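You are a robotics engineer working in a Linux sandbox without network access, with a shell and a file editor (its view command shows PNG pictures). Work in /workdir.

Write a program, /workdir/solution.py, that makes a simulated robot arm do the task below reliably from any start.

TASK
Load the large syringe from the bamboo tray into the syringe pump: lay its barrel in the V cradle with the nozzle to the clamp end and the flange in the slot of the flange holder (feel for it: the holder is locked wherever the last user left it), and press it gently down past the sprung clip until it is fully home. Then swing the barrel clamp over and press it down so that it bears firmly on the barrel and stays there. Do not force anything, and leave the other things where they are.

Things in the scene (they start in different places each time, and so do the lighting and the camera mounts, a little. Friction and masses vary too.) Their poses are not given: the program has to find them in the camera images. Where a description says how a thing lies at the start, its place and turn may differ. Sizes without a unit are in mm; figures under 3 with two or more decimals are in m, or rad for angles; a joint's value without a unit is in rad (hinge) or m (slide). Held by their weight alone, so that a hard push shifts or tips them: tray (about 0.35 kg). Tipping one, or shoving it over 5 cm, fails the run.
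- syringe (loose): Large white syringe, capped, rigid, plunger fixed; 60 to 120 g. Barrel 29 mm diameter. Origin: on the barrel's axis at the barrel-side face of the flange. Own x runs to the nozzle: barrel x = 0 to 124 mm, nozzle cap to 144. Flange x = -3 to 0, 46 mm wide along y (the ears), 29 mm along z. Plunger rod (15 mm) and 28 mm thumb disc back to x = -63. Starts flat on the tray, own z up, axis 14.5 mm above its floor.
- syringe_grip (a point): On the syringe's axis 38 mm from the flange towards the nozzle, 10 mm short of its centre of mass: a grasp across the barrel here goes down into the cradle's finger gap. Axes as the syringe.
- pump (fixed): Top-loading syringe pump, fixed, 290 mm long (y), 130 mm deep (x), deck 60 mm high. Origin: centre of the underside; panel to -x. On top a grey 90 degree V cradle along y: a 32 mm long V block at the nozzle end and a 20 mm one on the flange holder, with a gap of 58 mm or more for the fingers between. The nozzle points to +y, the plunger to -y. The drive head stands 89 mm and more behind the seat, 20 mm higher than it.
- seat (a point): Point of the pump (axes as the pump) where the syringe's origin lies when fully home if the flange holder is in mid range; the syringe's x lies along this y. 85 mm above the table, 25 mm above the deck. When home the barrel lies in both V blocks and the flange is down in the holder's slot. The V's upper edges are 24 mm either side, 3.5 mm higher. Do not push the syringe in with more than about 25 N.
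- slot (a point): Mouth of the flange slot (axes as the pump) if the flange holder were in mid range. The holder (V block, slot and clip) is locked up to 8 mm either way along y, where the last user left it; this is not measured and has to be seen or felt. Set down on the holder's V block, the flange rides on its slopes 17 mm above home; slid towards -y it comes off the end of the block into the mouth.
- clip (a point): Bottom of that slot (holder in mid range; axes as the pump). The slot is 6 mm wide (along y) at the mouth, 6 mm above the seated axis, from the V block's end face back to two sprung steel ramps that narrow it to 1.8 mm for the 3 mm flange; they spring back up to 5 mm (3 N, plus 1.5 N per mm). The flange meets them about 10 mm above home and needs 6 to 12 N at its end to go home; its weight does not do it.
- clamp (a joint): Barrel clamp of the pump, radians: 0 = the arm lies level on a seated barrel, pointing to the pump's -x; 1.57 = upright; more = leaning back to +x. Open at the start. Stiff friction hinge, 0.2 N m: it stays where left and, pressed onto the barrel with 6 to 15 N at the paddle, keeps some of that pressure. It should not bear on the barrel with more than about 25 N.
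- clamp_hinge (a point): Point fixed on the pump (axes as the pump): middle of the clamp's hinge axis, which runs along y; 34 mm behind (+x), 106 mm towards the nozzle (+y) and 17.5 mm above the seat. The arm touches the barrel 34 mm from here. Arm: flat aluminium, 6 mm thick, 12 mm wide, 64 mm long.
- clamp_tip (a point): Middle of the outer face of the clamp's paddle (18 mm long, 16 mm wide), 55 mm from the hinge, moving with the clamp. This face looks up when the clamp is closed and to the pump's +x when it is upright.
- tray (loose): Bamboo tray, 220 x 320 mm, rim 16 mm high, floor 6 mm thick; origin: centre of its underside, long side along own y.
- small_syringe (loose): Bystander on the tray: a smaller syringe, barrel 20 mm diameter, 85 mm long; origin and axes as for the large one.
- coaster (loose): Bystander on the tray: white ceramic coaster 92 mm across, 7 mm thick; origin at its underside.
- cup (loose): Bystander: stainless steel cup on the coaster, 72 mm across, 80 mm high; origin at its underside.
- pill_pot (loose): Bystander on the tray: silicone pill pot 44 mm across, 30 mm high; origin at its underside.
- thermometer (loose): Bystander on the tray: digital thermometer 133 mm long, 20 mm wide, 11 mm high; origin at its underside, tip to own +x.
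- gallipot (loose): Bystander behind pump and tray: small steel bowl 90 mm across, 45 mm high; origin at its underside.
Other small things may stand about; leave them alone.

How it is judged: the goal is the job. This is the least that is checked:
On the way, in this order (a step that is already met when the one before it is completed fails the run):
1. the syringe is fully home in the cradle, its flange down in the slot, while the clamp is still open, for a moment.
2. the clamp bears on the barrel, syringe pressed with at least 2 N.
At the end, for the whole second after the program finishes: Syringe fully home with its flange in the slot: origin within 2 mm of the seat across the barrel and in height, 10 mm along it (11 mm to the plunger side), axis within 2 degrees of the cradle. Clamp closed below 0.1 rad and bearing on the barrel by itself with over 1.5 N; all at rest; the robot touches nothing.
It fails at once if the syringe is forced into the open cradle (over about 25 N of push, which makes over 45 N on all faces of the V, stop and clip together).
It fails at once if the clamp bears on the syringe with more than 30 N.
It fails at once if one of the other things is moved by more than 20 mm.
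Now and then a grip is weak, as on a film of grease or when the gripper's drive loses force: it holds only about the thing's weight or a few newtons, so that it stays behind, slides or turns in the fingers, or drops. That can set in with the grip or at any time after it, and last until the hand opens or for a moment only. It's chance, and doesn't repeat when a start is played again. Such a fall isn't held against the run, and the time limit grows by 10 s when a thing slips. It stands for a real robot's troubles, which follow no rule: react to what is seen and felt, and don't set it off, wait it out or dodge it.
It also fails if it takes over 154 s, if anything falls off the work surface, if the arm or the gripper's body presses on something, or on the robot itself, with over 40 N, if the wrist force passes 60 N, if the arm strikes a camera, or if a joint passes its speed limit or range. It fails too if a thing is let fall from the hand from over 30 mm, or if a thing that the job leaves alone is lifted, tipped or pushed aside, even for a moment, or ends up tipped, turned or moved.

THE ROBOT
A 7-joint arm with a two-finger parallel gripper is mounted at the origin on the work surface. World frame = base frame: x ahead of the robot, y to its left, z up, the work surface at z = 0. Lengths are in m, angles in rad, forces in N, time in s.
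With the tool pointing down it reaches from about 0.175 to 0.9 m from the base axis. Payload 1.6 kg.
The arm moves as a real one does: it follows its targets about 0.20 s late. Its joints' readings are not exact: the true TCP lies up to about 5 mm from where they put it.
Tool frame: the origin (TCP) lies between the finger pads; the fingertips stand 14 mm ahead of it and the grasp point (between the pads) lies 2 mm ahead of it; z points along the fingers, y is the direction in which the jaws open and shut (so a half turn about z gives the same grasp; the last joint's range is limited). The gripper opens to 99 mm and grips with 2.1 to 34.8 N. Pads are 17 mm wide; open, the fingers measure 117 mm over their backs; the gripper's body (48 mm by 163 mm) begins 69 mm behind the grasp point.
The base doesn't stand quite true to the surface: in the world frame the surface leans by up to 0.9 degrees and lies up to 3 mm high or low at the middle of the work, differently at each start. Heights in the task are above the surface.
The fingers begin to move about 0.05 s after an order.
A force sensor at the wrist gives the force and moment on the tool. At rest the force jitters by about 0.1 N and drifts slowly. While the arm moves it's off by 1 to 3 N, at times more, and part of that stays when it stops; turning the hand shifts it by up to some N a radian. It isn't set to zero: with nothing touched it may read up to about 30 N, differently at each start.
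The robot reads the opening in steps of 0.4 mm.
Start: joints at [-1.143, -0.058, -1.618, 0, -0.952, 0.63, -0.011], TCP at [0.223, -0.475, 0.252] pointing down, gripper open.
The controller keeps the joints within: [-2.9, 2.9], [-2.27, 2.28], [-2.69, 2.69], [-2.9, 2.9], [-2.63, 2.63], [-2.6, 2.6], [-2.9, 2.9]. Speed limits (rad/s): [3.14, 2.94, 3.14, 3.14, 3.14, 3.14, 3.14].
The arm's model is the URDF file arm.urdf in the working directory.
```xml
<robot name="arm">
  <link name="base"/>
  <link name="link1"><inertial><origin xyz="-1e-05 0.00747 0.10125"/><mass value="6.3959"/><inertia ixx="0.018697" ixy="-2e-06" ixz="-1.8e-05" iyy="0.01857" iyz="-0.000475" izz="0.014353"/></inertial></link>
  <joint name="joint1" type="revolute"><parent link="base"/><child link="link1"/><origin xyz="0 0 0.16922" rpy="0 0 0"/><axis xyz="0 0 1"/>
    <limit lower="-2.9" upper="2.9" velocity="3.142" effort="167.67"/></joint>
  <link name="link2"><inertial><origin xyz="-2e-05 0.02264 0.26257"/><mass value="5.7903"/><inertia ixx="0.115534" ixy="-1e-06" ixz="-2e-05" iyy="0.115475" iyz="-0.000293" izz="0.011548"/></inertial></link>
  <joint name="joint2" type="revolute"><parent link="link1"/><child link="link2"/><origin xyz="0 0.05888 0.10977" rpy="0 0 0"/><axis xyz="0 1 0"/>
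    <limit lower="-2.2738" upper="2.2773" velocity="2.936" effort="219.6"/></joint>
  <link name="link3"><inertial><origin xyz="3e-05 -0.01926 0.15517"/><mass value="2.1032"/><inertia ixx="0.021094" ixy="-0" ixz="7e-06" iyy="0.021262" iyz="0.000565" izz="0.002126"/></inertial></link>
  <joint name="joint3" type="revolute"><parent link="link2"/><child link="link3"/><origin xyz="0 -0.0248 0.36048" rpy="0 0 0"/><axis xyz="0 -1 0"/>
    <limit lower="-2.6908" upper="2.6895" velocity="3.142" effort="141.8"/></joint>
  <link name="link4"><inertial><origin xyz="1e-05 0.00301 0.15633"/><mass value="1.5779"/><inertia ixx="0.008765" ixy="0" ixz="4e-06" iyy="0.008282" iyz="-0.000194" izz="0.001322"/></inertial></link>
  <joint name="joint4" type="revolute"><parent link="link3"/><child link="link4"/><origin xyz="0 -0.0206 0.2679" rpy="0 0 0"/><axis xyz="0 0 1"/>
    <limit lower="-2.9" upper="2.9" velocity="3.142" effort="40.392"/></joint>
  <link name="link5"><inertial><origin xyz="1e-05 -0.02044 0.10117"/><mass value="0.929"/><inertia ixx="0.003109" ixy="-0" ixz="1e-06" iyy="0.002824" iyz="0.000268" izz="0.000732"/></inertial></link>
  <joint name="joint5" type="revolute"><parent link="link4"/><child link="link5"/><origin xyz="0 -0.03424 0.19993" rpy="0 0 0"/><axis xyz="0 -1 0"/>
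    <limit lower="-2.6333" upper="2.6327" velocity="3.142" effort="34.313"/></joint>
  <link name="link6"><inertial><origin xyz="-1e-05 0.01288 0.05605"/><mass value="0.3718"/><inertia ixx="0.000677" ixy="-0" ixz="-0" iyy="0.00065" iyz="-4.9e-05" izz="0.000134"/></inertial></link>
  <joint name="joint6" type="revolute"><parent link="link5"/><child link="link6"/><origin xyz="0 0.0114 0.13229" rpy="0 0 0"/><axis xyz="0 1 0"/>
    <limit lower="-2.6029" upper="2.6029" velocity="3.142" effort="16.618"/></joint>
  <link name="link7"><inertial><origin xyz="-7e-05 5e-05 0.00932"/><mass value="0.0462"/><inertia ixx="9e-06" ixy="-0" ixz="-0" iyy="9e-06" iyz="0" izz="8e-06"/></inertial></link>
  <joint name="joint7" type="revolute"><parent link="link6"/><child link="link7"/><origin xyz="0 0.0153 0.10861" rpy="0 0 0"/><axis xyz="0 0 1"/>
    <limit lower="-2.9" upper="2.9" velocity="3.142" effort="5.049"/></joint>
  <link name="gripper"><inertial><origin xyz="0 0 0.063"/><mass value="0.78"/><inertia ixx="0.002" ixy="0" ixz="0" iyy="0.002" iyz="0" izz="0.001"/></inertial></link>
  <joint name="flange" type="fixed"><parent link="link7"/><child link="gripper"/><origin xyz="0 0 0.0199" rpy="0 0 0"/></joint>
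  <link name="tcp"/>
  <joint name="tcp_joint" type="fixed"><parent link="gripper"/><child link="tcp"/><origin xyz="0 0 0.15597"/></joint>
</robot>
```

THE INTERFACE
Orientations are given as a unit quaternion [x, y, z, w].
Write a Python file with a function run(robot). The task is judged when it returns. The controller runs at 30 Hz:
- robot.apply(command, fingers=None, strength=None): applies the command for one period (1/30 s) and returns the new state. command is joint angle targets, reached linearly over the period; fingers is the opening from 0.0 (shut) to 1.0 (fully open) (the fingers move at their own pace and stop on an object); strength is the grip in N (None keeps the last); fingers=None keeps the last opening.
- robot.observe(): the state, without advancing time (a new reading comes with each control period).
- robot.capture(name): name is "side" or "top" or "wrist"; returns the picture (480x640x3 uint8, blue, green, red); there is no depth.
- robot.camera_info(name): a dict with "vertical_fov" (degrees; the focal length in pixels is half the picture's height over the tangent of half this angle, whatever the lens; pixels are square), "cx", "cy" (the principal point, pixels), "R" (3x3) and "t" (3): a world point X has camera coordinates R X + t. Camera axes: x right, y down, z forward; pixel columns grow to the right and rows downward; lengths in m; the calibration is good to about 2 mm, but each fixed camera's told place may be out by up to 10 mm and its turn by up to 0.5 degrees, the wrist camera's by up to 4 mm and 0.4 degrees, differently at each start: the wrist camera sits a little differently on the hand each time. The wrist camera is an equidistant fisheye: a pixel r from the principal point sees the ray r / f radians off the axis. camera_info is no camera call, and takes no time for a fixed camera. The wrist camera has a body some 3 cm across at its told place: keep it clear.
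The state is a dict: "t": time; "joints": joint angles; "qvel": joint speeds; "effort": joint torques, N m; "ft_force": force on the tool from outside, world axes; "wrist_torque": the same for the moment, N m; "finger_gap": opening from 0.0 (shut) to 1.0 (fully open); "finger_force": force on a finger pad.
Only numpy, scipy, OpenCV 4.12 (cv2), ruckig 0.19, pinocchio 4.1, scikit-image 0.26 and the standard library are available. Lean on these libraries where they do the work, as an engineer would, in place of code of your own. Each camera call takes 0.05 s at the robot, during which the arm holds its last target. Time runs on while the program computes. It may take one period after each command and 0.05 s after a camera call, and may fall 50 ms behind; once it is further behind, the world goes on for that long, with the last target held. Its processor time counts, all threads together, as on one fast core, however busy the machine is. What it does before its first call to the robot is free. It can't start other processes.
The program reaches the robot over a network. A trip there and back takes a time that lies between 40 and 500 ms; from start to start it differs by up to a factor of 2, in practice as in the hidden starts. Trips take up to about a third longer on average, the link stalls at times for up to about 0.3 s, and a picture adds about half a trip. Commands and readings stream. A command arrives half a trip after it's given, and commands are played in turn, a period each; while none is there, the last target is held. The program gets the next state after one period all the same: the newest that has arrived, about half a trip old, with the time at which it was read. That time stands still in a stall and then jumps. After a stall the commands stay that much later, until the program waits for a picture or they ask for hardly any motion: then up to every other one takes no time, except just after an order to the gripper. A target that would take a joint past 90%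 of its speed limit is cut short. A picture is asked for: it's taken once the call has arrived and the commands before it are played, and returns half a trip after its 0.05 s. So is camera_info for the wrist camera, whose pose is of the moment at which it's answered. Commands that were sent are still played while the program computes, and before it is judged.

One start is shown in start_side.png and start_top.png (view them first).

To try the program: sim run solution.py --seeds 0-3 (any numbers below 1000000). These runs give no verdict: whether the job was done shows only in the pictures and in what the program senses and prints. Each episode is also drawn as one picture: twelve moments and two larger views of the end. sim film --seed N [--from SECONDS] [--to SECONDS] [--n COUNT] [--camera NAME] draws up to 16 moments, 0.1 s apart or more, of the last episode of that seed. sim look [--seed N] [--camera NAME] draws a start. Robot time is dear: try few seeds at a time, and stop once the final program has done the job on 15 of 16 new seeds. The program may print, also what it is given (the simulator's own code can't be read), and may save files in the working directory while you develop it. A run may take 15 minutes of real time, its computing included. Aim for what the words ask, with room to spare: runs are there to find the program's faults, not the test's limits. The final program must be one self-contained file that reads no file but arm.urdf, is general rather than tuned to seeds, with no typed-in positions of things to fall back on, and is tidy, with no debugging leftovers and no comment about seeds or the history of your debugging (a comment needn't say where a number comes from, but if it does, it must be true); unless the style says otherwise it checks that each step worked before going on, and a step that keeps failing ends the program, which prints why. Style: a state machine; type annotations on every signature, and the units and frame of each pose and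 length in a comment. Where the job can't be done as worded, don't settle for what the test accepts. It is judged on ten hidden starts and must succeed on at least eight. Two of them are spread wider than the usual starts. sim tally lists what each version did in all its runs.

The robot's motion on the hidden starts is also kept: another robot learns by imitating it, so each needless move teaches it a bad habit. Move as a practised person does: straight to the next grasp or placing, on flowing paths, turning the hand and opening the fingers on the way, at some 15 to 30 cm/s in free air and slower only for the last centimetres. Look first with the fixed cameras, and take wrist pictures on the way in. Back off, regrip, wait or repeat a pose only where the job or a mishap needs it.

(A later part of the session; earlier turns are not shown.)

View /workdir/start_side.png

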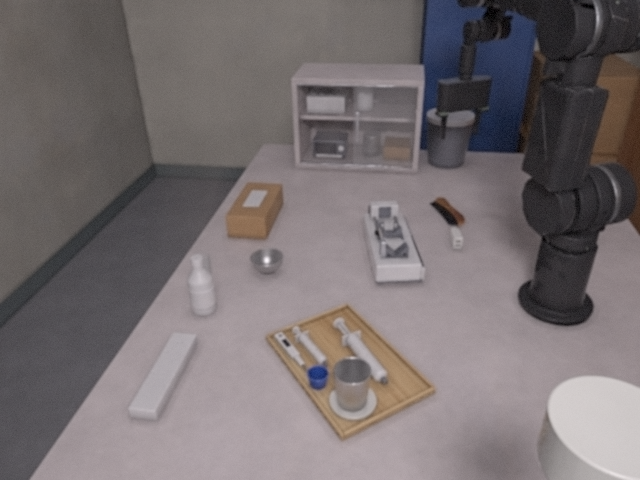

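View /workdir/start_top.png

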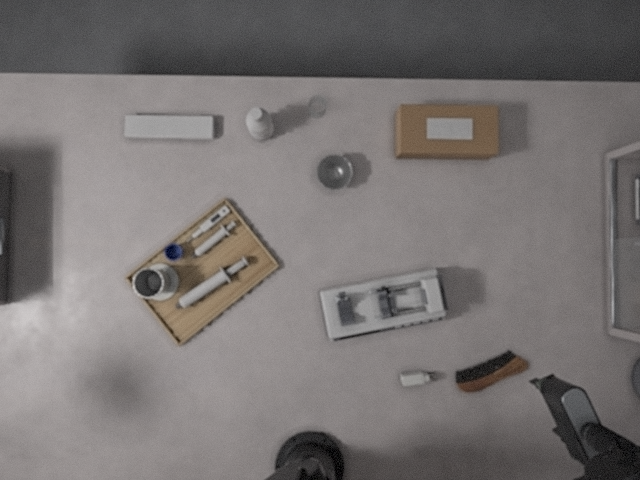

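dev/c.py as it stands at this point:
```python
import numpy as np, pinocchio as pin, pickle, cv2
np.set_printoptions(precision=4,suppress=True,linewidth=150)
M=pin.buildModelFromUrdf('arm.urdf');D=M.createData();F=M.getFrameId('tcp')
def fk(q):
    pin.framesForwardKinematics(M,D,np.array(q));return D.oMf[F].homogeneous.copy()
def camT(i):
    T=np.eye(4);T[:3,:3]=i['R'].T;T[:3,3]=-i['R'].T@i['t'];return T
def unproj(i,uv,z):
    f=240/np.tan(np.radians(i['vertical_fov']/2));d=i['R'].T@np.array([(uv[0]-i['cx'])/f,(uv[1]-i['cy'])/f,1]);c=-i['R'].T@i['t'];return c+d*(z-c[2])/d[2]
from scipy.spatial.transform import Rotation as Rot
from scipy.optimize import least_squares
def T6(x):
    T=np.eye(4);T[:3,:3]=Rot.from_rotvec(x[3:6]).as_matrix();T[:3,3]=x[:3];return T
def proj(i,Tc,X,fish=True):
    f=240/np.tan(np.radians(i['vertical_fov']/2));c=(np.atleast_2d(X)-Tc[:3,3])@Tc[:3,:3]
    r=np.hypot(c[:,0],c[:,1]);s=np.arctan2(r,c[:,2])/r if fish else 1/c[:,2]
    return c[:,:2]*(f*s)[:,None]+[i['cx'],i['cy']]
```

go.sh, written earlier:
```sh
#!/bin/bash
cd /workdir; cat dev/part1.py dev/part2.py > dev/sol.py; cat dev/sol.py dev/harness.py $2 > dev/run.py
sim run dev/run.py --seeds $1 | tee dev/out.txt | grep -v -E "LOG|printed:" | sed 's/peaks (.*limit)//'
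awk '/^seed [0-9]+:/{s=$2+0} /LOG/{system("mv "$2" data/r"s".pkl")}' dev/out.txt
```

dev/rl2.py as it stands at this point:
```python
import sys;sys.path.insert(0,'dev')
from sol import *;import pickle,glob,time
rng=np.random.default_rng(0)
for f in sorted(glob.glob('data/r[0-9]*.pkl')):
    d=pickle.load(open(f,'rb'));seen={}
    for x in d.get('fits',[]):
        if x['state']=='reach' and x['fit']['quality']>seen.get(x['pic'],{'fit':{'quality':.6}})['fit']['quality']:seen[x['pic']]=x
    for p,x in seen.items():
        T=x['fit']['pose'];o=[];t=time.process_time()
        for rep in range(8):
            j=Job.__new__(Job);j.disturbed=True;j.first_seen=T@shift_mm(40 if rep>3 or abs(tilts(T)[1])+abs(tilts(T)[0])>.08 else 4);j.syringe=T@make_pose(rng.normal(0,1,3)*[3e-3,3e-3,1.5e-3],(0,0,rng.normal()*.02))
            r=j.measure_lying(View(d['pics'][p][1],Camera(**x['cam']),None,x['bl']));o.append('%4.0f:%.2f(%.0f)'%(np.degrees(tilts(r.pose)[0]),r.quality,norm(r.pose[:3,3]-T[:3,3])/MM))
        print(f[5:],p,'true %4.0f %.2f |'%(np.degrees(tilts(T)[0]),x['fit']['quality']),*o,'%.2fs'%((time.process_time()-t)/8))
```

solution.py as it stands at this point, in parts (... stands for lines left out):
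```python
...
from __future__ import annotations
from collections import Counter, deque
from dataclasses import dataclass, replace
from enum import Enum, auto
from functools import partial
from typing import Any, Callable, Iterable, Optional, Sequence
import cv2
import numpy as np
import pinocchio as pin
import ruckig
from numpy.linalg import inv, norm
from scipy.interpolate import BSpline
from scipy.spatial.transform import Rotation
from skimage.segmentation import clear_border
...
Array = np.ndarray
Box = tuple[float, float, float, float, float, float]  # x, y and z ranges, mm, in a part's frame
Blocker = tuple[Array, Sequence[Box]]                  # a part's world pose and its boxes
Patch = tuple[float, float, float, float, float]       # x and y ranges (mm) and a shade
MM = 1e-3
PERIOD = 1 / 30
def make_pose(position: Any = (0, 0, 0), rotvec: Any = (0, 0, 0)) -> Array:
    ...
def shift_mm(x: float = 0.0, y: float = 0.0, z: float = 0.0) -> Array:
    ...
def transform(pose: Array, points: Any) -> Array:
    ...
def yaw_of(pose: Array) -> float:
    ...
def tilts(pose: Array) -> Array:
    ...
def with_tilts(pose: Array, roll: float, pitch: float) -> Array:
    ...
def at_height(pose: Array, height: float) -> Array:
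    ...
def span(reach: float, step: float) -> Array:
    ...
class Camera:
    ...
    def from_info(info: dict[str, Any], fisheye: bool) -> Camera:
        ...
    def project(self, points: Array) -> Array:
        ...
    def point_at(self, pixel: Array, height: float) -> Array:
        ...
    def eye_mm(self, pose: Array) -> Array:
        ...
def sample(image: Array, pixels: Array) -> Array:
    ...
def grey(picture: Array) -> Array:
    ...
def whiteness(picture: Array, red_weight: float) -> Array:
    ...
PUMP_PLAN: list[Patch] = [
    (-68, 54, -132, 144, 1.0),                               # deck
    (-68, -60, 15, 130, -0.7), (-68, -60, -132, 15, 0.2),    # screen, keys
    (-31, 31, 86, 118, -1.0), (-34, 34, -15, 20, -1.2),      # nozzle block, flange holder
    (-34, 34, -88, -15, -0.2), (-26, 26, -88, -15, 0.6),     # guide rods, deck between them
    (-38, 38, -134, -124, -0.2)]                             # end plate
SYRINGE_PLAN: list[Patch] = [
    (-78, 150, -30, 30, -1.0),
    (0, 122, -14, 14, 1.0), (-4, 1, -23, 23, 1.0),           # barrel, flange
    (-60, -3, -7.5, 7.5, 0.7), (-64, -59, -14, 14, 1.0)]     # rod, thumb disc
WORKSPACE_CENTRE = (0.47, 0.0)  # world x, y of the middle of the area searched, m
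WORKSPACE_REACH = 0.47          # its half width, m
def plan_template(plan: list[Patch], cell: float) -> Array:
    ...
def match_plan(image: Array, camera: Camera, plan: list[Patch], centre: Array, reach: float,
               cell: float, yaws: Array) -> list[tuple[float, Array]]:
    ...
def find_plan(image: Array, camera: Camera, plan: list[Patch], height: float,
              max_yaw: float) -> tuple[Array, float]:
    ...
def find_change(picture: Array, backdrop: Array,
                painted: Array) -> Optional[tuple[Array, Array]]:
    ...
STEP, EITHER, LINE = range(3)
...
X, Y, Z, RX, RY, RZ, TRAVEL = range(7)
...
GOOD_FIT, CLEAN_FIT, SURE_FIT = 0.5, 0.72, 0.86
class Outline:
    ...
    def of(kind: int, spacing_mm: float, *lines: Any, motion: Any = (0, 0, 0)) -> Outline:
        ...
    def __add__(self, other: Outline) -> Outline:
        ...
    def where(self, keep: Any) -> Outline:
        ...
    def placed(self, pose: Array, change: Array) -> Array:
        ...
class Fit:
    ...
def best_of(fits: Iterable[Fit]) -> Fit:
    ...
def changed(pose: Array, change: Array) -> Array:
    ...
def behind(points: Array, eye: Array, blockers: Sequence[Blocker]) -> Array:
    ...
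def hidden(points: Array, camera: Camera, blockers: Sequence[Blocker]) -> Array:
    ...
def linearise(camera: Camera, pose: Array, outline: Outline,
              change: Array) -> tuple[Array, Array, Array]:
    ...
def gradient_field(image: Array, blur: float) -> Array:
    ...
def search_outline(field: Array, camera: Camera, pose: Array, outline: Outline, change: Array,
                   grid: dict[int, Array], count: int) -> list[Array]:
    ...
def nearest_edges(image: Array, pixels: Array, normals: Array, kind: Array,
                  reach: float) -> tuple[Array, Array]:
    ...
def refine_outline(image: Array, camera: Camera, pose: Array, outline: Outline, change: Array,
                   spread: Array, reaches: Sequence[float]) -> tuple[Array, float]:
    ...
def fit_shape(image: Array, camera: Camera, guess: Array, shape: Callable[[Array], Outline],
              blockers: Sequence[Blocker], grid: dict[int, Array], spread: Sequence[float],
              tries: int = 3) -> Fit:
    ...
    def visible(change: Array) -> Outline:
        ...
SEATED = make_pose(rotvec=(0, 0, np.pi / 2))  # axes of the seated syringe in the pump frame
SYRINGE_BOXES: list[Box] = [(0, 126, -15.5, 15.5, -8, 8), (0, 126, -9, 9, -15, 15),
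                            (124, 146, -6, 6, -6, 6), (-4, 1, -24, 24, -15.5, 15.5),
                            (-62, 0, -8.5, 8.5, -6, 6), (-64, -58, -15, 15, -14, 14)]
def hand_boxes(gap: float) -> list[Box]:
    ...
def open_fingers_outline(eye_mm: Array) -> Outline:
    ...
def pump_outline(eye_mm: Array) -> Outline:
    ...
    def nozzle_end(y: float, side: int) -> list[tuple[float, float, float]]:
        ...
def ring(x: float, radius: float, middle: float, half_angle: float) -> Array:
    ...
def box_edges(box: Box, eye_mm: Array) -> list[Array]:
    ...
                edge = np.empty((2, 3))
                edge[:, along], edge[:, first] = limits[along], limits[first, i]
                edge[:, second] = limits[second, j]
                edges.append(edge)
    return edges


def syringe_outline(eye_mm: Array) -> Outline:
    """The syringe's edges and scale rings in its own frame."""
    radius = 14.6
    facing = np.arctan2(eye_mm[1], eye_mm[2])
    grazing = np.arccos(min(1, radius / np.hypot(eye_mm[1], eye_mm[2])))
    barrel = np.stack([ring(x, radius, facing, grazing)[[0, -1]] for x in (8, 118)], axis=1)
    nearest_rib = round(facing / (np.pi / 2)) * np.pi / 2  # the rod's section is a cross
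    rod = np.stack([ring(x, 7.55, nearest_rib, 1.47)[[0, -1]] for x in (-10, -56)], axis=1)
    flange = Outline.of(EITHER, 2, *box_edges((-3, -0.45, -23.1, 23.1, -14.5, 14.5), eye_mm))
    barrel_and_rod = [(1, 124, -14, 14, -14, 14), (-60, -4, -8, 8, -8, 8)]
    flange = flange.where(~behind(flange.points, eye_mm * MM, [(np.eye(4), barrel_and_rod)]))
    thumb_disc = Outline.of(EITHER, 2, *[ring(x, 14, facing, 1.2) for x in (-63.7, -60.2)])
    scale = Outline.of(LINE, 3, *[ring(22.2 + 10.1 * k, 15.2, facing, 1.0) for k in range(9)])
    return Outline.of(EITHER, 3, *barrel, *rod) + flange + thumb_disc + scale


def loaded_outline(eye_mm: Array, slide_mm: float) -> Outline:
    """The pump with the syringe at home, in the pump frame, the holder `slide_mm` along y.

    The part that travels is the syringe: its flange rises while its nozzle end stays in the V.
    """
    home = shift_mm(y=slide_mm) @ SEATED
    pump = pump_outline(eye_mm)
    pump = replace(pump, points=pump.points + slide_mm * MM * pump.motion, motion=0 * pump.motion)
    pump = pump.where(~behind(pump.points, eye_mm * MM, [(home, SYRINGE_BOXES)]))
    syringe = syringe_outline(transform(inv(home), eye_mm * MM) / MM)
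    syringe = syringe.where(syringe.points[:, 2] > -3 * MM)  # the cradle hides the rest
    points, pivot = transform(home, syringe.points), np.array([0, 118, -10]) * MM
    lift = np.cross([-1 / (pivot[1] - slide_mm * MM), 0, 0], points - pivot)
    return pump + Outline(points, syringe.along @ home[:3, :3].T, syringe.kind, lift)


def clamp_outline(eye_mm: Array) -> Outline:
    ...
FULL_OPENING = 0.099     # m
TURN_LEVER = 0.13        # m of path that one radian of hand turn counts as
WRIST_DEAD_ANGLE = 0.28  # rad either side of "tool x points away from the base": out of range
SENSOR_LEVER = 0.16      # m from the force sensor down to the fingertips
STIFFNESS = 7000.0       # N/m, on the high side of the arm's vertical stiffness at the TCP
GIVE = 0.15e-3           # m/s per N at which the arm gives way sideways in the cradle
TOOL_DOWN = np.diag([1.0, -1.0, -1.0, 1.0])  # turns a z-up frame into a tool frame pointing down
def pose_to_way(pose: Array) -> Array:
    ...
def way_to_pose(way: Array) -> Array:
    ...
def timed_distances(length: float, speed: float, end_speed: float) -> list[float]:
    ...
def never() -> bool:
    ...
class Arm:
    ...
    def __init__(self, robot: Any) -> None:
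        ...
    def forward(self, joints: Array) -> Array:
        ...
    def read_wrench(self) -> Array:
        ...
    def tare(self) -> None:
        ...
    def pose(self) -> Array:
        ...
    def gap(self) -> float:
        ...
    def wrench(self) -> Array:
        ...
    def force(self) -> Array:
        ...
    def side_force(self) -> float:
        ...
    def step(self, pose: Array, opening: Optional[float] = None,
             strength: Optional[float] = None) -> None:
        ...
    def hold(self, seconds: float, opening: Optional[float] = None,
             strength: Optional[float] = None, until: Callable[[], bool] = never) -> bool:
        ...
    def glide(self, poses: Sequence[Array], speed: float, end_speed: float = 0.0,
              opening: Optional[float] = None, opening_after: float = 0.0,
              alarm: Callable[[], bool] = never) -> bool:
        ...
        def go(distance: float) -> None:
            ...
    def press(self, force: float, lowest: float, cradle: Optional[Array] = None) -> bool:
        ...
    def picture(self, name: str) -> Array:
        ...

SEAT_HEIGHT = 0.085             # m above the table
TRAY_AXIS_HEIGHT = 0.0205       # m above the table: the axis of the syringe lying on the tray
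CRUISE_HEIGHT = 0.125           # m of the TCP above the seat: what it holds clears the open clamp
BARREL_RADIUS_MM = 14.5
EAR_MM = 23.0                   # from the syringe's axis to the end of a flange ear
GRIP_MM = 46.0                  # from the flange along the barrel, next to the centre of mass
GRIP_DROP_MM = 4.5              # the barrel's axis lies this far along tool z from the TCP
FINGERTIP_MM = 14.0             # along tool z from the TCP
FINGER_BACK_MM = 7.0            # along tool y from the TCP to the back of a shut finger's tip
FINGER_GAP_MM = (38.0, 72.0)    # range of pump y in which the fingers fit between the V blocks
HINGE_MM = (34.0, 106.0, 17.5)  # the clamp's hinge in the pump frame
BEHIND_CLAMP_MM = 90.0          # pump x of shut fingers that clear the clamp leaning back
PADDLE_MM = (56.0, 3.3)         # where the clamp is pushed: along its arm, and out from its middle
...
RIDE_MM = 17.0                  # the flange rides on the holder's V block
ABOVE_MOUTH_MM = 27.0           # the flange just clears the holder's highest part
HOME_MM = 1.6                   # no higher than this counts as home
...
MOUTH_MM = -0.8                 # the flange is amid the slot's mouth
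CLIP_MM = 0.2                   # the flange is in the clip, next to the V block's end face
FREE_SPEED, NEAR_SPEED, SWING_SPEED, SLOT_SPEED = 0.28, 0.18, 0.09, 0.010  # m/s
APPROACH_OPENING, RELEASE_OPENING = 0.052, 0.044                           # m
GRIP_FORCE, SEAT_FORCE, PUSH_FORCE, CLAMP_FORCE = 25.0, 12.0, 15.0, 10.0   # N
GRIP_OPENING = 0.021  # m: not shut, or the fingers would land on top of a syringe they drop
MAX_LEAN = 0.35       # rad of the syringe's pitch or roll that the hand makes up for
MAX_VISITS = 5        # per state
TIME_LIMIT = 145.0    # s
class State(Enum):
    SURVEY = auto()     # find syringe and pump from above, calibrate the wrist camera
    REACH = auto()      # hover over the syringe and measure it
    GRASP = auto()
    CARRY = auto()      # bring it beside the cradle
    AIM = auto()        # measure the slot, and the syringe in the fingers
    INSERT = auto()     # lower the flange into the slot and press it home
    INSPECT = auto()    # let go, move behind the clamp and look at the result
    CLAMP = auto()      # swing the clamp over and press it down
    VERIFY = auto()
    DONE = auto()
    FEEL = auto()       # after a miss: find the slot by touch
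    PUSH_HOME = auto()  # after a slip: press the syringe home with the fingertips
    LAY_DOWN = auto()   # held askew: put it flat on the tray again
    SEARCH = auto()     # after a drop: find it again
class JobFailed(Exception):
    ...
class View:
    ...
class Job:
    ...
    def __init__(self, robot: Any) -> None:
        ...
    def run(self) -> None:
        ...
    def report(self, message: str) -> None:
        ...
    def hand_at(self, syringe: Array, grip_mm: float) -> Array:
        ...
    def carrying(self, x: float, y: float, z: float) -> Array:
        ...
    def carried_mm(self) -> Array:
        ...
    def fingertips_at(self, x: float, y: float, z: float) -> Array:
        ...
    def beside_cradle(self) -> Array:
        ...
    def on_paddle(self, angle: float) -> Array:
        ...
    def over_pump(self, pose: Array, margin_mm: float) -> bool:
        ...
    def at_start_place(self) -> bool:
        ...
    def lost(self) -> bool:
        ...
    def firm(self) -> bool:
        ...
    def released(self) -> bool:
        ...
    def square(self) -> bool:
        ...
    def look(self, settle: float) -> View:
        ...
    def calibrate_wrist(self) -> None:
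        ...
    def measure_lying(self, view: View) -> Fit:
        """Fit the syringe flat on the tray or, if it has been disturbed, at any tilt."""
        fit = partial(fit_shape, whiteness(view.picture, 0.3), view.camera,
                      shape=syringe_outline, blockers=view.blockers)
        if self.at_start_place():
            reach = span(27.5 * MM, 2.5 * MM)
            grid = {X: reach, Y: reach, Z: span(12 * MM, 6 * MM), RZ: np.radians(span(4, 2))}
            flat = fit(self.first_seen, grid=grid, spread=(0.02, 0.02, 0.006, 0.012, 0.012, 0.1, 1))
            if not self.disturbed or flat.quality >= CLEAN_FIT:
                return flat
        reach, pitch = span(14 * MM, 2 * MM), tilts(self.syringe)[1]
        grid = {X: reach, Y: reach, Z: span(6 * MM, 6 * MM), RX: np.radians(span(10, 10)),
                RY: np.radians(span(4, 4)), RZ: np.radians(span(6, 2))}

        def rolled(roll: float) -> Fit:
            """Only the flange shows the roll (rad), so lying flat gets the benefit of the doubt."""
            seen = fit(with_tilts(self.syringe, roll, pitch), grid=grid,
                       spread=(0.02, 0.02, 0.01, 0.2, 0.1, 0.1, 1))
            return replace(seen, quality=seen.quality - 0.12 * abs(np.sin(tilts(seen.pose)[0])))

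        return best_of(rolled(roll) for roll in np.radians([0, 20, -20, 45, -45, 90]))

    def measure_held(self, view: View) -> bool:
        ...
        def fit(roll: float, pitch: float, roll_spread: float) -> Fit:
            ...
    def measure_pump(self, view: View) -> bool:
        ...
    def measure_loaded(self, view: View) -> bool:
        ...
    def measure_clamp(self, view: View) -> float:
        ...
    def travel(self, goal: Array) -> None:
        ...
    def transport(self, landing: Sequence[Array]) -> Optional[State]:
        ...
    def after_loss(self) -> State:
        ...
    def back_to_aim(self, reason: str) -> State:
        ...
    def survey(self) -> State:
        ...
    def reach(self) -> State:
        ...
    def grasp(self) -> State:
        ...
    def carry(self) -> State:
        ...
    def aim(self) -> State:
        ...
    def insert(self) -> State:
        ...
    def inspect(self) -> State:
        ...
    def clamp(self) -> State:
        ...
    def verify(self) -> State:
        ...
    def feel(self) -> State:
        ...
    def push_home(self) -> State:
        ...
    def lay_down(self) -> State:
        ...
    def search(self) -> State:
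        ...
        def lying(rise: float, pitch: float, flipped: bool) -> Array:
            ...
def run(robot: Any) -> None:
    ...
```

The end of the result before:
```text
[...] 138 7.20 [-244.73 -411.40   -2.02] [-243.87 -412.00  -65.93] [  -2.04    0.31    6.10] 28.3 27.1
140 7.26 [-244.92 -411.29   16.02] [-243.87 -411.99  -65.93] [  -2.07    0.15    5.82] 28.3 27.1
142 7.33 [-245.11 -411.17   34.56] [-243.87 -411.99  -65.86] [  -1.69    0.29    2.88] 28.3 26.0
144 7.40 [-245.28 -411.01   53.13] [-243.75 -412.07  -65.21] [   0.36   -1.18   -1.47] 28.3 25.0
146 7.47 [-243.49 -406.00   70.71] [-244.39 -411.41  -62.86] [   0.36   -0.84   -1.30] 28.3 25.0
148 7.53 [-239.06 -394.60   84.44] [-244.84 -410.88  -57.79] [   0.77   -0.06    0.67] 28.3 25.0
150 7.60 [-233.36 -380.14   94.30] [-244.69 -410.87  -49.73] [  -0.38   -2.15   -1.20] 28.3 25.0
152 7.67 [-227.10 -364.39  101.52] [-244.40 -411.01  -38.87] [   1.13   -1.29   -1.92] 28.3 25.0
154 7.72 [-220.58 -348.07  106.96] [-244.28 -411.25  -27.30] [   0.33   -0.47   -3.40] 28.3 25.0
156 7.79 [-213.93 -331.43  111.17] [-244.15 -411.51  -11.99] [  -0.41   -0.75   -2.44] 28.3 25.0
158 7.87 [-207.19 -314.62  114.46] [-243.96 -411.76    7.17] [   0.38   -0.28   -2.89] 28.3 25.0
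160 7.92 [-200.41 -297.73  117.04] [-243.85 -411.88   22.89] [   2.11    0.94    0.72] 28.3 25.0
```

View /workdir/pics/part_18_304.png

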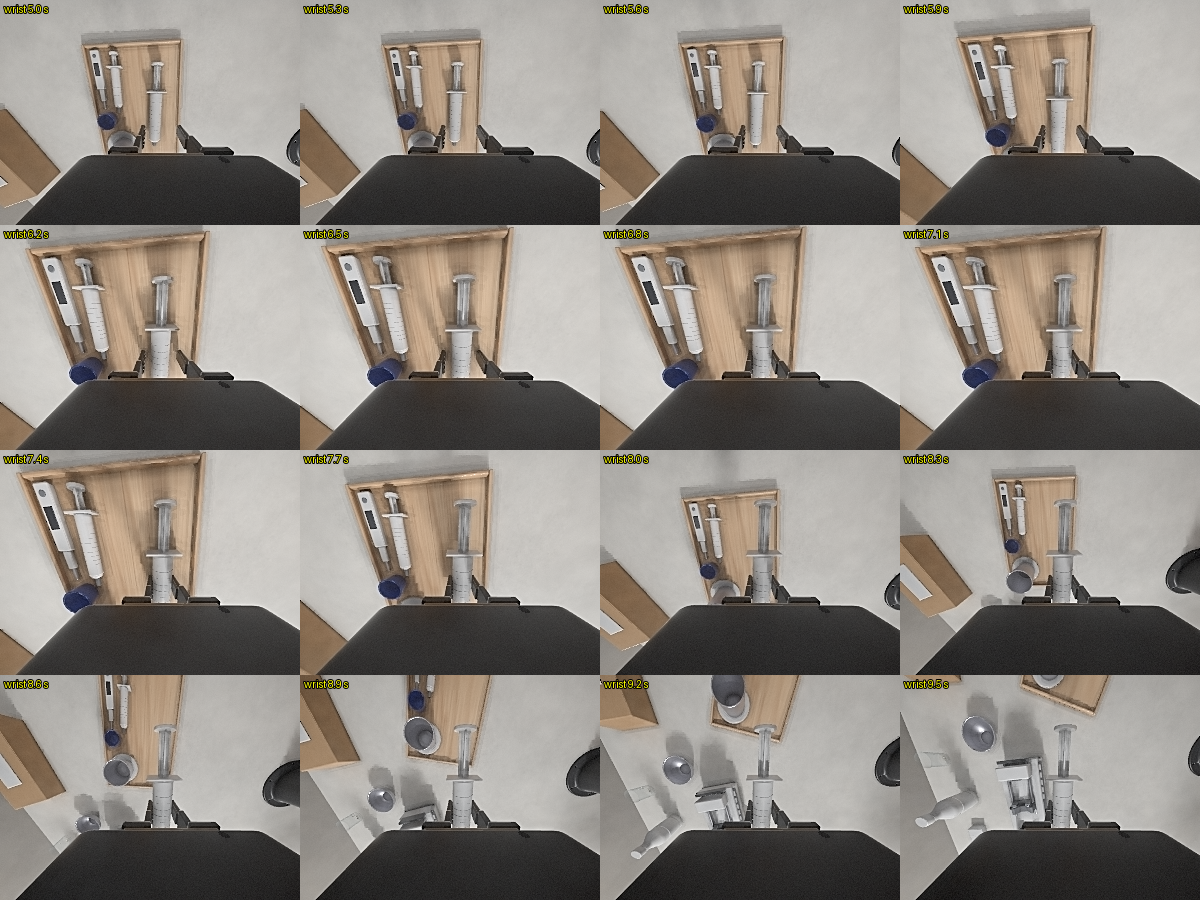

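```bash
cd /workdir && cat > dev/dz.py <<'E'
import sys;sys.path.insert(0,'dev')
from sol import *;import pickle,glob
from c import fk
np.set_printoptions(linewidth=220,precision=1,suppress=True,formatter={'float':lambda v:'%5.1f'%v})
D=[]
for f in sorted(glob.glob('data/r[0-9]*.pkl')):
    d=pickle.load(open(f,'rb'));M=d['marks'];N=[m[0] for m in M]
    if 'aim' not in N:continue
    k=N.index('aim')
    if N[k-3:k]!=['reach','grasp','carry']:continue
    xs=[x for x in d['fits'] if x['state']=='reach' and d['pics'][x['pic']][3]==M[k-2][1]]
    h=[x for x in d['fits'] if x['state']=='aim' and x['shape']=='syringe_outline']
    if not xs or not h:continue
    h=h[0];held=inv(fk(d['pics'][h['pic']][2]['joints']))@h['fit']['pose']
    T=fk(d['log'][M[k-1][1]][2]['joints'])@held
    if abs(tilts(T)[1])>.06 or T[2,3]>.04:continue
    D.append((f[6:-4],d['pics'][xs[0]['pic']][1],xs[0],T))
print([x[0] for x in D]);g=[.046,0,0]
print('true z   ',np.array([transform(T,g)[2]/MM for *_,T in D]));print('true pitch',np.degrees([tilts(T)[1] for *_,T in D]))
reach=span(27.5*MM,2.5*MM);grid={X:reach,Y:reach,Z:span(12*MM,6*MM),RZ:np.radians(span(4,2))}
for sz,sp in[(.006,.012),(.006,.004),(.006,.002),(.003,.002),(.001,.002),(.0006,.002)]:
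    E=[]
    for n,im,x,T in D:
        G=at_height(with_tilts(x['guess'],0,0),.0205)
        r=fit_shape(whiteness(im,.3),Camera(**x['cam']),G,syringe_outline,x['bl'],grid,(.02,.02,sz,sp,sp,.1,1))
        e=(transform(inv(T),transform(r.pose,g))-g)/MM;E.append([*e,r.quality*10,np.degrees(tilts(r.pose)[1])])
    E=np.array(E);print(sz,sp,'mean',E.mean(0),'sd',E.std(0));print('   ez ',E[:,2]);print('   q  ',E[:,3])
E
python dev/dz.py
```

```text
['1', '10', '11', '12', '13', '14', '15', '16', '2', '211', '3', '304', '4', '5', '6', '7', '8', '9']
true z    [ 22.9  18.7  18.1  18.6  22.7  18.6  15.6  24.5  16.7  20.1  16.8  19.5  25.0  20.7  21.6  25.2  21.2  20.1]
true pitch [ -0.0  -0.1   0.4   0.6   0.4   0.7   0.3   1.3  -0.3  -0.4  -0.0   0.1   0.7  -0.5   0.2  -0.7   0.5   0.8]
0.006 0.012 mean [  0.4  -0.3  -2.7   8.8  -0.2] sd [  0.5   0.3   1.2   0.5   0.8]
   ez  [ -4.9  -1.9  -2.5  -1.9  -5.1  -2.1  -2.2  -1.5  -3.5  -1.8  -3.3  -5.0  -3.4  -1.9  -2.1  -2.6  -1.7  -1.8]
   q   [  8.8   7.9   8.8   9.2   8.2   9.1   9.7   8.7   8.1   9.0   7.9   9.4   9.1   9.2   9.1   8.4   8.7   8.7]
0.006 0.004 mean [  0.3  -0.3  -2.4   8.7   0.0] sd [  0.4   0.3   0.8   0.5   0.2]
   ez  [ -4.9  -1.8  -2.6  -1.9  -2.6  -2.1  -2.2  -1.6  -3.4  -1.8  -3.2  -1.9  -3.4  -1.8  -2.1  -2.4  -1.8  -1.9]
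   q   [  8.8   7.7   8.8   9.2   8.7   9.1   9.7   8.5   8.2   9.1   7.9   8.5   8.9   9.1   9.1   8.4   8.7   8.6]
0.006 0.002 mean [  0.3  -0.3  -2.4   8.7   0.0] sd [  0.4   0.3   0.8   0.5   0.1]
   ez  [ -4.9  -1.7  -2.6  -1.9  -2.6  -2.1  -2.2  -1.7  -3.4  -1.8  -3.2  -1.9  -3.5  -1.8  -2.2  -2.4  -1.8  -1.9]
   q   [  8.9   7.7   8.8   9.3   8.7   9.1   9.7   8.5   8.2   9.1   7.9   8.5   8.9   9.1   9.1   8.4   8.7   8.7]
0.003 0.002 mean [  0.3  -0.3  -2.4   8.7   0.0] sd [  0.4   0.3   0.8   0.5   0.1]
   ez  [ -4.9  -1.6  -2.6  -1.9  -2.6  -2.1  -2.1  -1.7  -3.2  -1.7  -3.0  -1.8  -3.5  -1.8  -2.1  -2.4  -1.8  -1.9]
   q   [  8.9   7.7   8.7   9.2   8.7   9.1   9.7   8.5   8.1   9.1   7.9   8.5   8.9   9.1   9.1   8.4   8.7   8.6]
0.001 0.002 mean [  0.2  -0.3  -2.1   8.7   0.0] sd [  0.4   0.3   0.8   0.5   0.1]
   ez  [ -4.6  -1.2  -1.9  -1.6  -2.6  -1.7  -1.5  -2.0  -2.1  -1.5  -2.1  -1.5  -3.6  -1.7  -2.0  -2.8  -1.7  -1.6]
   q   [  8.8   7.5   8.7   9.2   8.7   9.1   9.7   8.4   8.0   9.0   7.7   8.5   8.9   9.0   9.1   8.5   8.7   8.7]
0.0006 0.002 mean [  0.1  -0.4  -1.6   8.5   0.1] sd [  0.4   0.3   1.2   0.6   0.1]
   ez  [ -4.2  -0.6  -0.8  -0.9  -2.5  -0.9   0.5  -2.5  -0.5  -1.1  -0.5  -1.0  -3.8  -1.4  -1.9  -3.4  -1.5  -1.2]
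   q   [  8.7   7.6   8.8   9.0   8.7   9.0   8.0   8.0   7.5   9.0   7.2   8.7   8.9   9.0   9.0   8.3   8.7   8.7]
```

```bash
cd /workdir && sed -i 's/spread=(0.02, 0.02, 0.006, 0.012, 0.012, 0.1, 1))/spread=(0.02, 0.02, 0.003, 0.003, 0.003, 0.1, 1))/; s/^GRIP_DROP_MM = 4.5 /GRIP_DROP_MM = 6.5 /' dev/part2.py && grep -n "GRIP_DROP\|0.003, 0.003, 0.003, 0.1" dev/part2.py && cat dev/part1.py dev/part2.py > solution.py && dev/go.sh 304 && python dev/st8.py 304 && sim run solution.py --seeds 400-407 | grep -v drawn | sed 's/peaks (.*limit)//'; sim tally | tail -2
```

```text
186:GRIP_DROP_MM = 6.5              # the barrel's axis lies this far along tool z from the TCP
281:                @ shift_mm(z=GRIP_DROP_MM) @ TOOL_DOWN)
360:            flat = fit(self.first_seen, grid=grid, spread=(0.02, 0.02, 0.003, 0.003, 0.003, 0.1, 1))
378:        grip = transform(inv(self.held), [0, 0, GRIP_DROP_MM * MM])  # syringe frame, m
seed 304: ran (27.22 s, 0.38 s of it while the program computed)
  : {'wrist_N': 14.2, 'joint_speed': 0.42}
          fit survey open_fingers q 0.96 [-3.2  2.4  3.8] [ 0. -0.  0.] 0.0 0.02s
          fit reach syringe q 0.84 [-7.5 -3.  -2.8] [-0.  -0.  -1.3] 0.0 0.06s
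          fit aim syringe q 0.94 [-0.   0.8  0.7] [0.5 0.2 0.1] 0.0 0.04s
          fit aim pump q 0.91 [0.5 5.7 0.5] [ 0.3  0.6 -1.1] -4.0 0.15s
     16.7 s  pressed with 11 N, +0.7 mm from where home was seen
          fit inspect loaded q 0.81 [-2.1  0.9  0.4] [ 0. -0. -0.] -0.2 0.07s
     19.8 s  the syringe is home, its flange seen -0.2 mm high
     23.6 s  clamp pressed with 9 N, +1.1 mm from level
          fit verify loaded q 0.75 [ 1.3 -1.1  0.2] [-0.  -0.1 -0. ] 0.1 0.07s
          fit verify clamp q 1.00 [ 0.1  0.1 -0.1] [-0.   0.9 -0.1] 0.0 0.02s
     25.6 s  done: flange +0.1 mm from home, clamp at 0.02 rad
          states survey reach grasp carry aim insert inspect clamp verify
seed 304 drawn, picture: /workdir/pics/film_80_304.png
1 run
304 reach 3.9 grasp 2.6 carry 3.1 aim 0.3 insert 6.8 inspect 2.4 clamp 5.6 verify 0.3
   first contact h 15.2 y -0.6 | in clip y 0.3 Fy 4.5 Tx/l 4.7 Fz 1.0 | end [-0.   0.3  0.7] [-3.7  4.7 10.5] Tz 0.02 heldz 5.8
   grasp Fz [-1.3 -0.6  0.2  0.4  0.4  0.4  0.8  6.2  6.3  6.2  6.6  6.5]
seed 400: ran (28.41 s, 0.52 s of it while the program computed)
  : {'wrist_N': 15.63, 'joint_speed': 0.36}
  printed:
     17.7 s  pressed with 11 N, +0.6 mm from where home was seen
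     20.8 s  the syringe is home, its flange seen -0.1 mm high
     24.8 s  clamp pressed with 9 N, +0.2 mm from level
     26.8 s  done: flange +0.5 mm from home, clamp at 0.01 rad
seed 401: ran (29.22 s, 0.52 s of it while the program computed)
  : {'wrist_N': 13.12, 'joint_speed': 0.24}
  printed:
     17.9 s  pressed with 11 N, +0.6 mm from where home was seen
     21.2 s  the syringe is home, its flange seen -0.0 mm high
     25.5 s  clamp pressed with 9 N, +0.1 mm from level
     27.6 s  done: flange +0.2 mm from home, clamp at -0.00 rad
seed 402: ran (29.02 s, 0.51 s of it while the program computed)
  : {'wrist_N': 16.5, 'joint_speed': 0.25}
  printed:
     17.8 s  pressed with 11 N, +0.0 mm from where home was seen
     21.1 s  the syringe is home, its flange seen +0.2 mm high
     25.3 s  clamp pressed with 9 N, -0.0 mm from level
     27.4 s  done: flange +0.2 mm from home, clamp at 0.01 rad
seed 403: ran (28.12 s, 0.53 s of it while the program computed)
  : {'wrist_N': 15.01, 'joint_speed': 0.28}
  printed:
     17.3 s  pressed with 11 N, +0.7 mm from where home was seen
     20.5 s  the syringe is home, its flange seen -0.3 mm high
     24.5 s  clamp pressed with 9 N, -0.0 mm from level
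     26.5 s  done: flange +0.1 mm from home, clamp at -0.01 rad
seed 404: ran (25.98 s, 0.44 s of it while the program computed)
  : {'wrist_N': 12.81, 'joint_speed': 0.26}
  printed:
     15.7 s  pressed with 11 N, +0.9 mm from where home was seen
     18.6 s  the syringe is home, its flange seen +0.0 mm high
     22.5 s  clamp pressed with 9 N, -0.1 mm from level
     24.4 s  done: flange +0.3 mm from home, clamp at 0.01 rad
seed 405: ran (28.78 s, 0.52 s of it while the program computed)
  : {'wrist_N': 16.78, 'joint_speed': 0.28}
  printed:
     17.8 s  pressed with 11 N, -0.1 mm from where home was seen
     21.0 s  the syringe is home, its flange seen -0.2 mm high
     25.1 s  clamp pressed with 10 N, -0.3 mm from level
     27.2 s  done: flange +0.9 mm from home, clamp at 0.04 rad
seed 406: ran (27.52 s, 0.42 s of it while the program computed)
  : {'wrist_N': 15.5, 'joint_speed': 0.25}
  printed:
     16.8 s  pressed with 11 N, +1.2 mm from where home was seen
     19.9 s  the syringe is home, its flange seen +0.1 mm high
     23.9 s  clamp pressed with 9 N, +0.2 mm from level
     25.9 s  done: flange +0.4 mm from home, clamp at 0.00 rad
seed 407: ran (28.34 s, 0.47 s of it while the program computed)
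  : {'wrist_N': 13.3, 'joint_speed': 0.28}
  printed:
     17.1 s  pressed with 11 N, +0.7 mm from where home was seen
     20.3 s  the syringe is home, its flange seen -0.1 mm high
     24.6 s  clamp pressed with 9 N, -0.1 mm from level
     26.7 s  done: flange +0.4 mm from home, clamp at -0.01 rad
8 run
version 21, dev/run.py: 1 runs, on seeds 304; peak wrist force 14 N, highest fall 0 mm, largest shift of a thing to be left alone 0 mm
version 22, solution.py as it stands: 8 runs, on seeds 400-407; peak wrist force 17 N, highest fall 0 mm, largest shift of a thing to be left alone 0 mm
```

```bash
cd /workdir && sim run solution.py --seeds 408-415 | grep -v drawn | sed 's/peaks (.*limit)//'; sim tally | tail -1; python - <<'E'
import cv2,glob,numpy as np
T=[]
for s in range(400,416):
    im=cv2.imread(glob.glob(f'pics/film_*_{s}.png')[0])
    t=cv2.resize(im[720:960,240:440],None,fx=1.5,fy=1.5);cv2.putText(t,str(s),(4,20),0,.7,(0,0,255),2);T.append(t)
cv2.imwrite('dev/ends.png',np.vstack([np.hstack(T[i:i+4]) for i in range(0,16,4)]))
E
```

View /workdir/dev/ends.png

```text
seed 408: ran (26.73 s, 0.46 s of it while the program computed)
  : {'wrist_N': 14.22, 'joint_speed': 0.43}
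  printed:
     16.2 s  pressed with 11 N, +1.0 mm from where home was seen
     19.3 s  the syringe is home, its flange seen +0.1 mm high
     23.2 s  clamp pressed with 9 N, +0.3 mm from level
     25.2 s  done: flange +0.3 mm from home, clamp at -0.02 rad
seed 409: ran (26.99 s, 0.46 s of it while the program computed)
  : {'wrist_N': 15.08, 'joint_speed': 0.29}
  printed:
     16.3 s  pressed with 12 N, +0.9 mm from where home was seen
     19.4 s  the syringe is home, its flange seen +0.1 mm high
     23.4 s  clamp pressed with 9 N, -0.4 mm from level
     25.4 s  done: flange +0.4 mm from home, clamp at 0.02 rad
seed 410: ran (26.93 s, 0.42 s of it while the program computed)
  : {'wrist_N': 12.86, 'joint_speed': 0.29}
  printed:
     16.2 s  pressed with 11 N, +0.8 mm from where home was seen
     19.2 s  the syringe is home, its flange seen +0.1 mm high
     23.4 s  clamp pressed with 9 N, -0.4 mm from level
     25.4 s  done: flange +0.1 mm from home, clamp at 0.02 rad
seed 411: ran (35.59 s, 0.57 s of it while the program computed)
  : {'wrist_N': 16.34, 'joint_speed': 0.26}
  printed:
     15.5 s  pressed with 1 N, +11.7 mm from where home was seen
     18.4 s  the flange is in the slot, but 11.7 mm above home
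     28.3 s  the syringe is home, its flange seen +0.3 mm high
     32.1 s  clamp pressed with 9 N, -0.0 mm from level
     34.0 s  done: flange +0.7 mm from home, clamp at 0.03 rad
seed 412: ran (28.66 s, 0.47 s of it while the program computed)
  : {'wrist_N': 12.56, 'joint_speed': 0.42}
  printed:
     17.5 s  pressed with 11 N, +0.8 mm from where home was seen
     20.8 s  the syringe is home, its flange seen -0.1 mm high
     24.9 s  clamp pressed with 9 N, +0.9 mm from level
     27.0 s  done: flange +0.4 mm from home, clamp at 0.03 rad
seed 413: ran (27.76 s, 0.48 s of it while the program computed)
  : {'wrist_N': 14.53, 'joint_speed': 0.58}
  printed:
     17.4 s  pressed with 11 N, +0.0 mm from where home was seen
     20.4 s  the syringe is home, its flange seen +0.3 mm high
     24.2 s  clamp pressed with 9 N, +0.4 mm from level
     26.2 s  done: flange +0.3 mm from home, clamp at 0.05 rad
seed 414: ran (37.87 s, 0.53 s of it while the program computed)
  : {'wrist_N': 18.29, 'joint_speed': 0.5}
  printed:
     18.4 s  pressed with 11 N, -1.7 mm from where home was seen
     21.6 s  the flange is in the slot, but 6.0 mm above home
     30.0 s  the syringe is home, its flange seen -0.0 mm high
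     34.1 s  clamp pressed with 9 N, +0.2 mm from level
     36.2 s  done: flange +0.7 mm from home, clamp at 0.00 rad
seed 415: ran (27.61 s, 0.41 s of it while the program computed)
  : {'wrist_N': 13.87, 'joint_speed': 0.29}
  printed:
     16.6 s  pressed with 11 N, +0.9 mm from where home was seen
     19.8 s  the syringe is home, its flange seen +0.5 mm high
     23.9 s  clamp pressed with 9 N, +0.4 mm from level
     26.0 s  done: flange +0.5 mm from home, clamp at -0.02 rad
8 run
version 22, solution.py as it stands: 16 runs, on seeds 400-415; peak wrist force 18 N, highest fall 0 mm, largest shift of a thing to be left alone 0 mm
```

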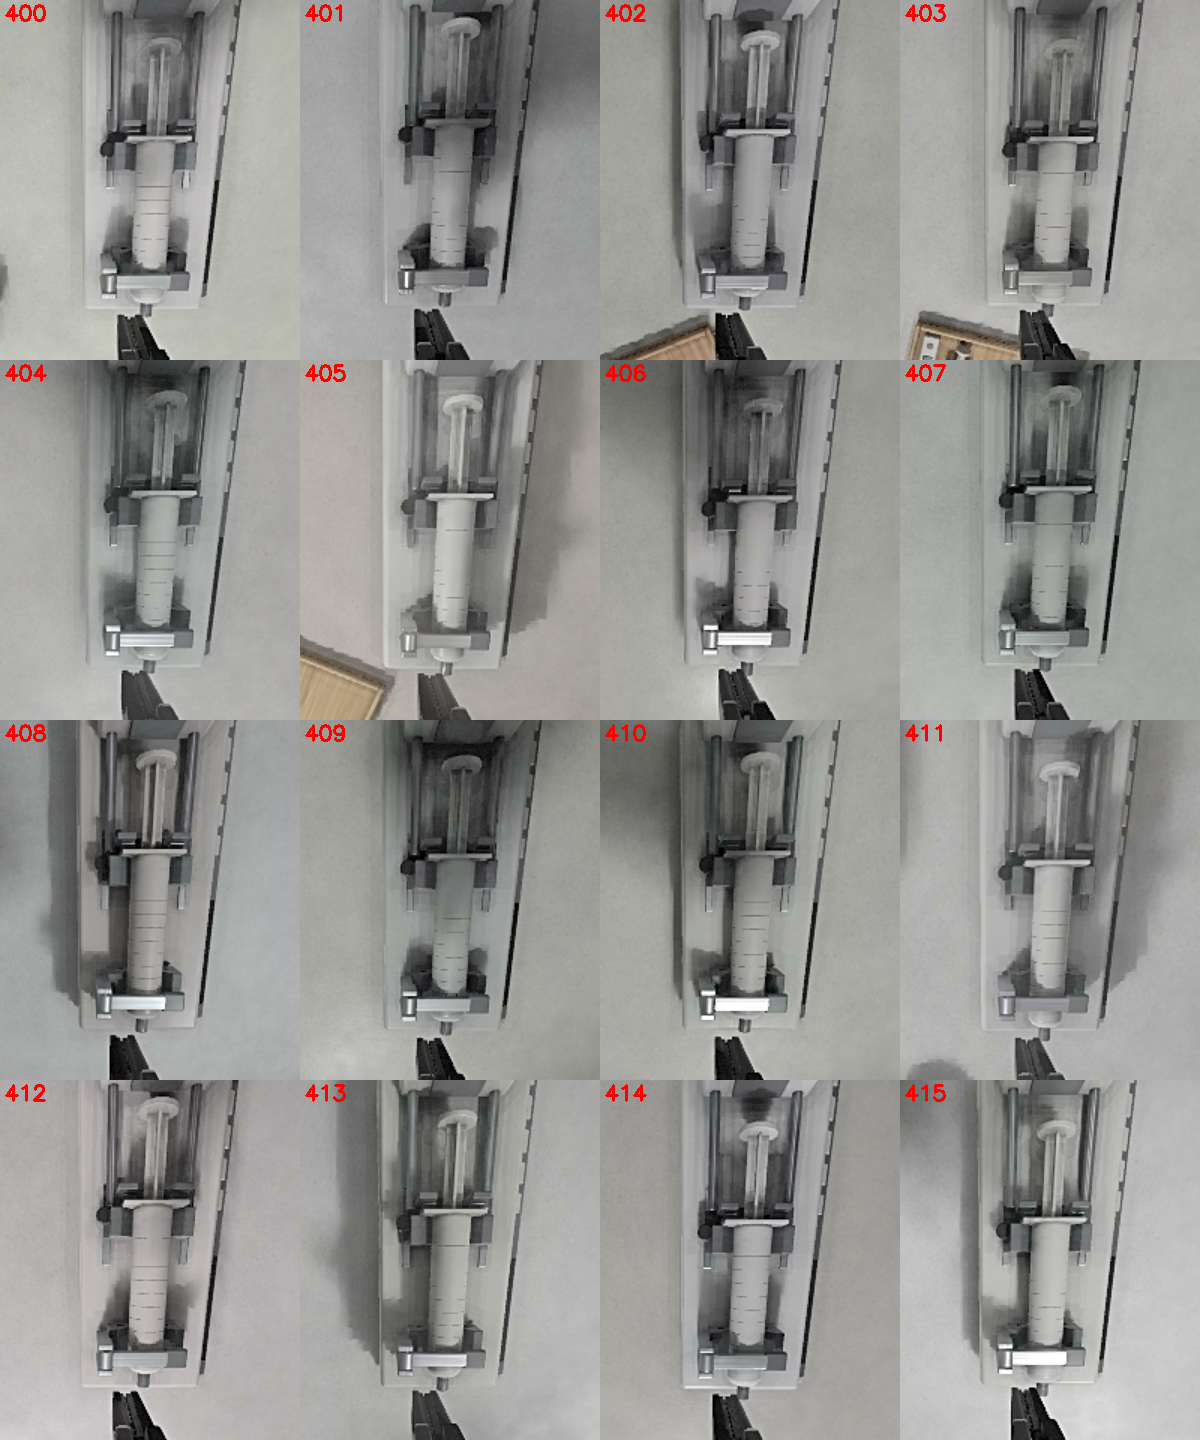

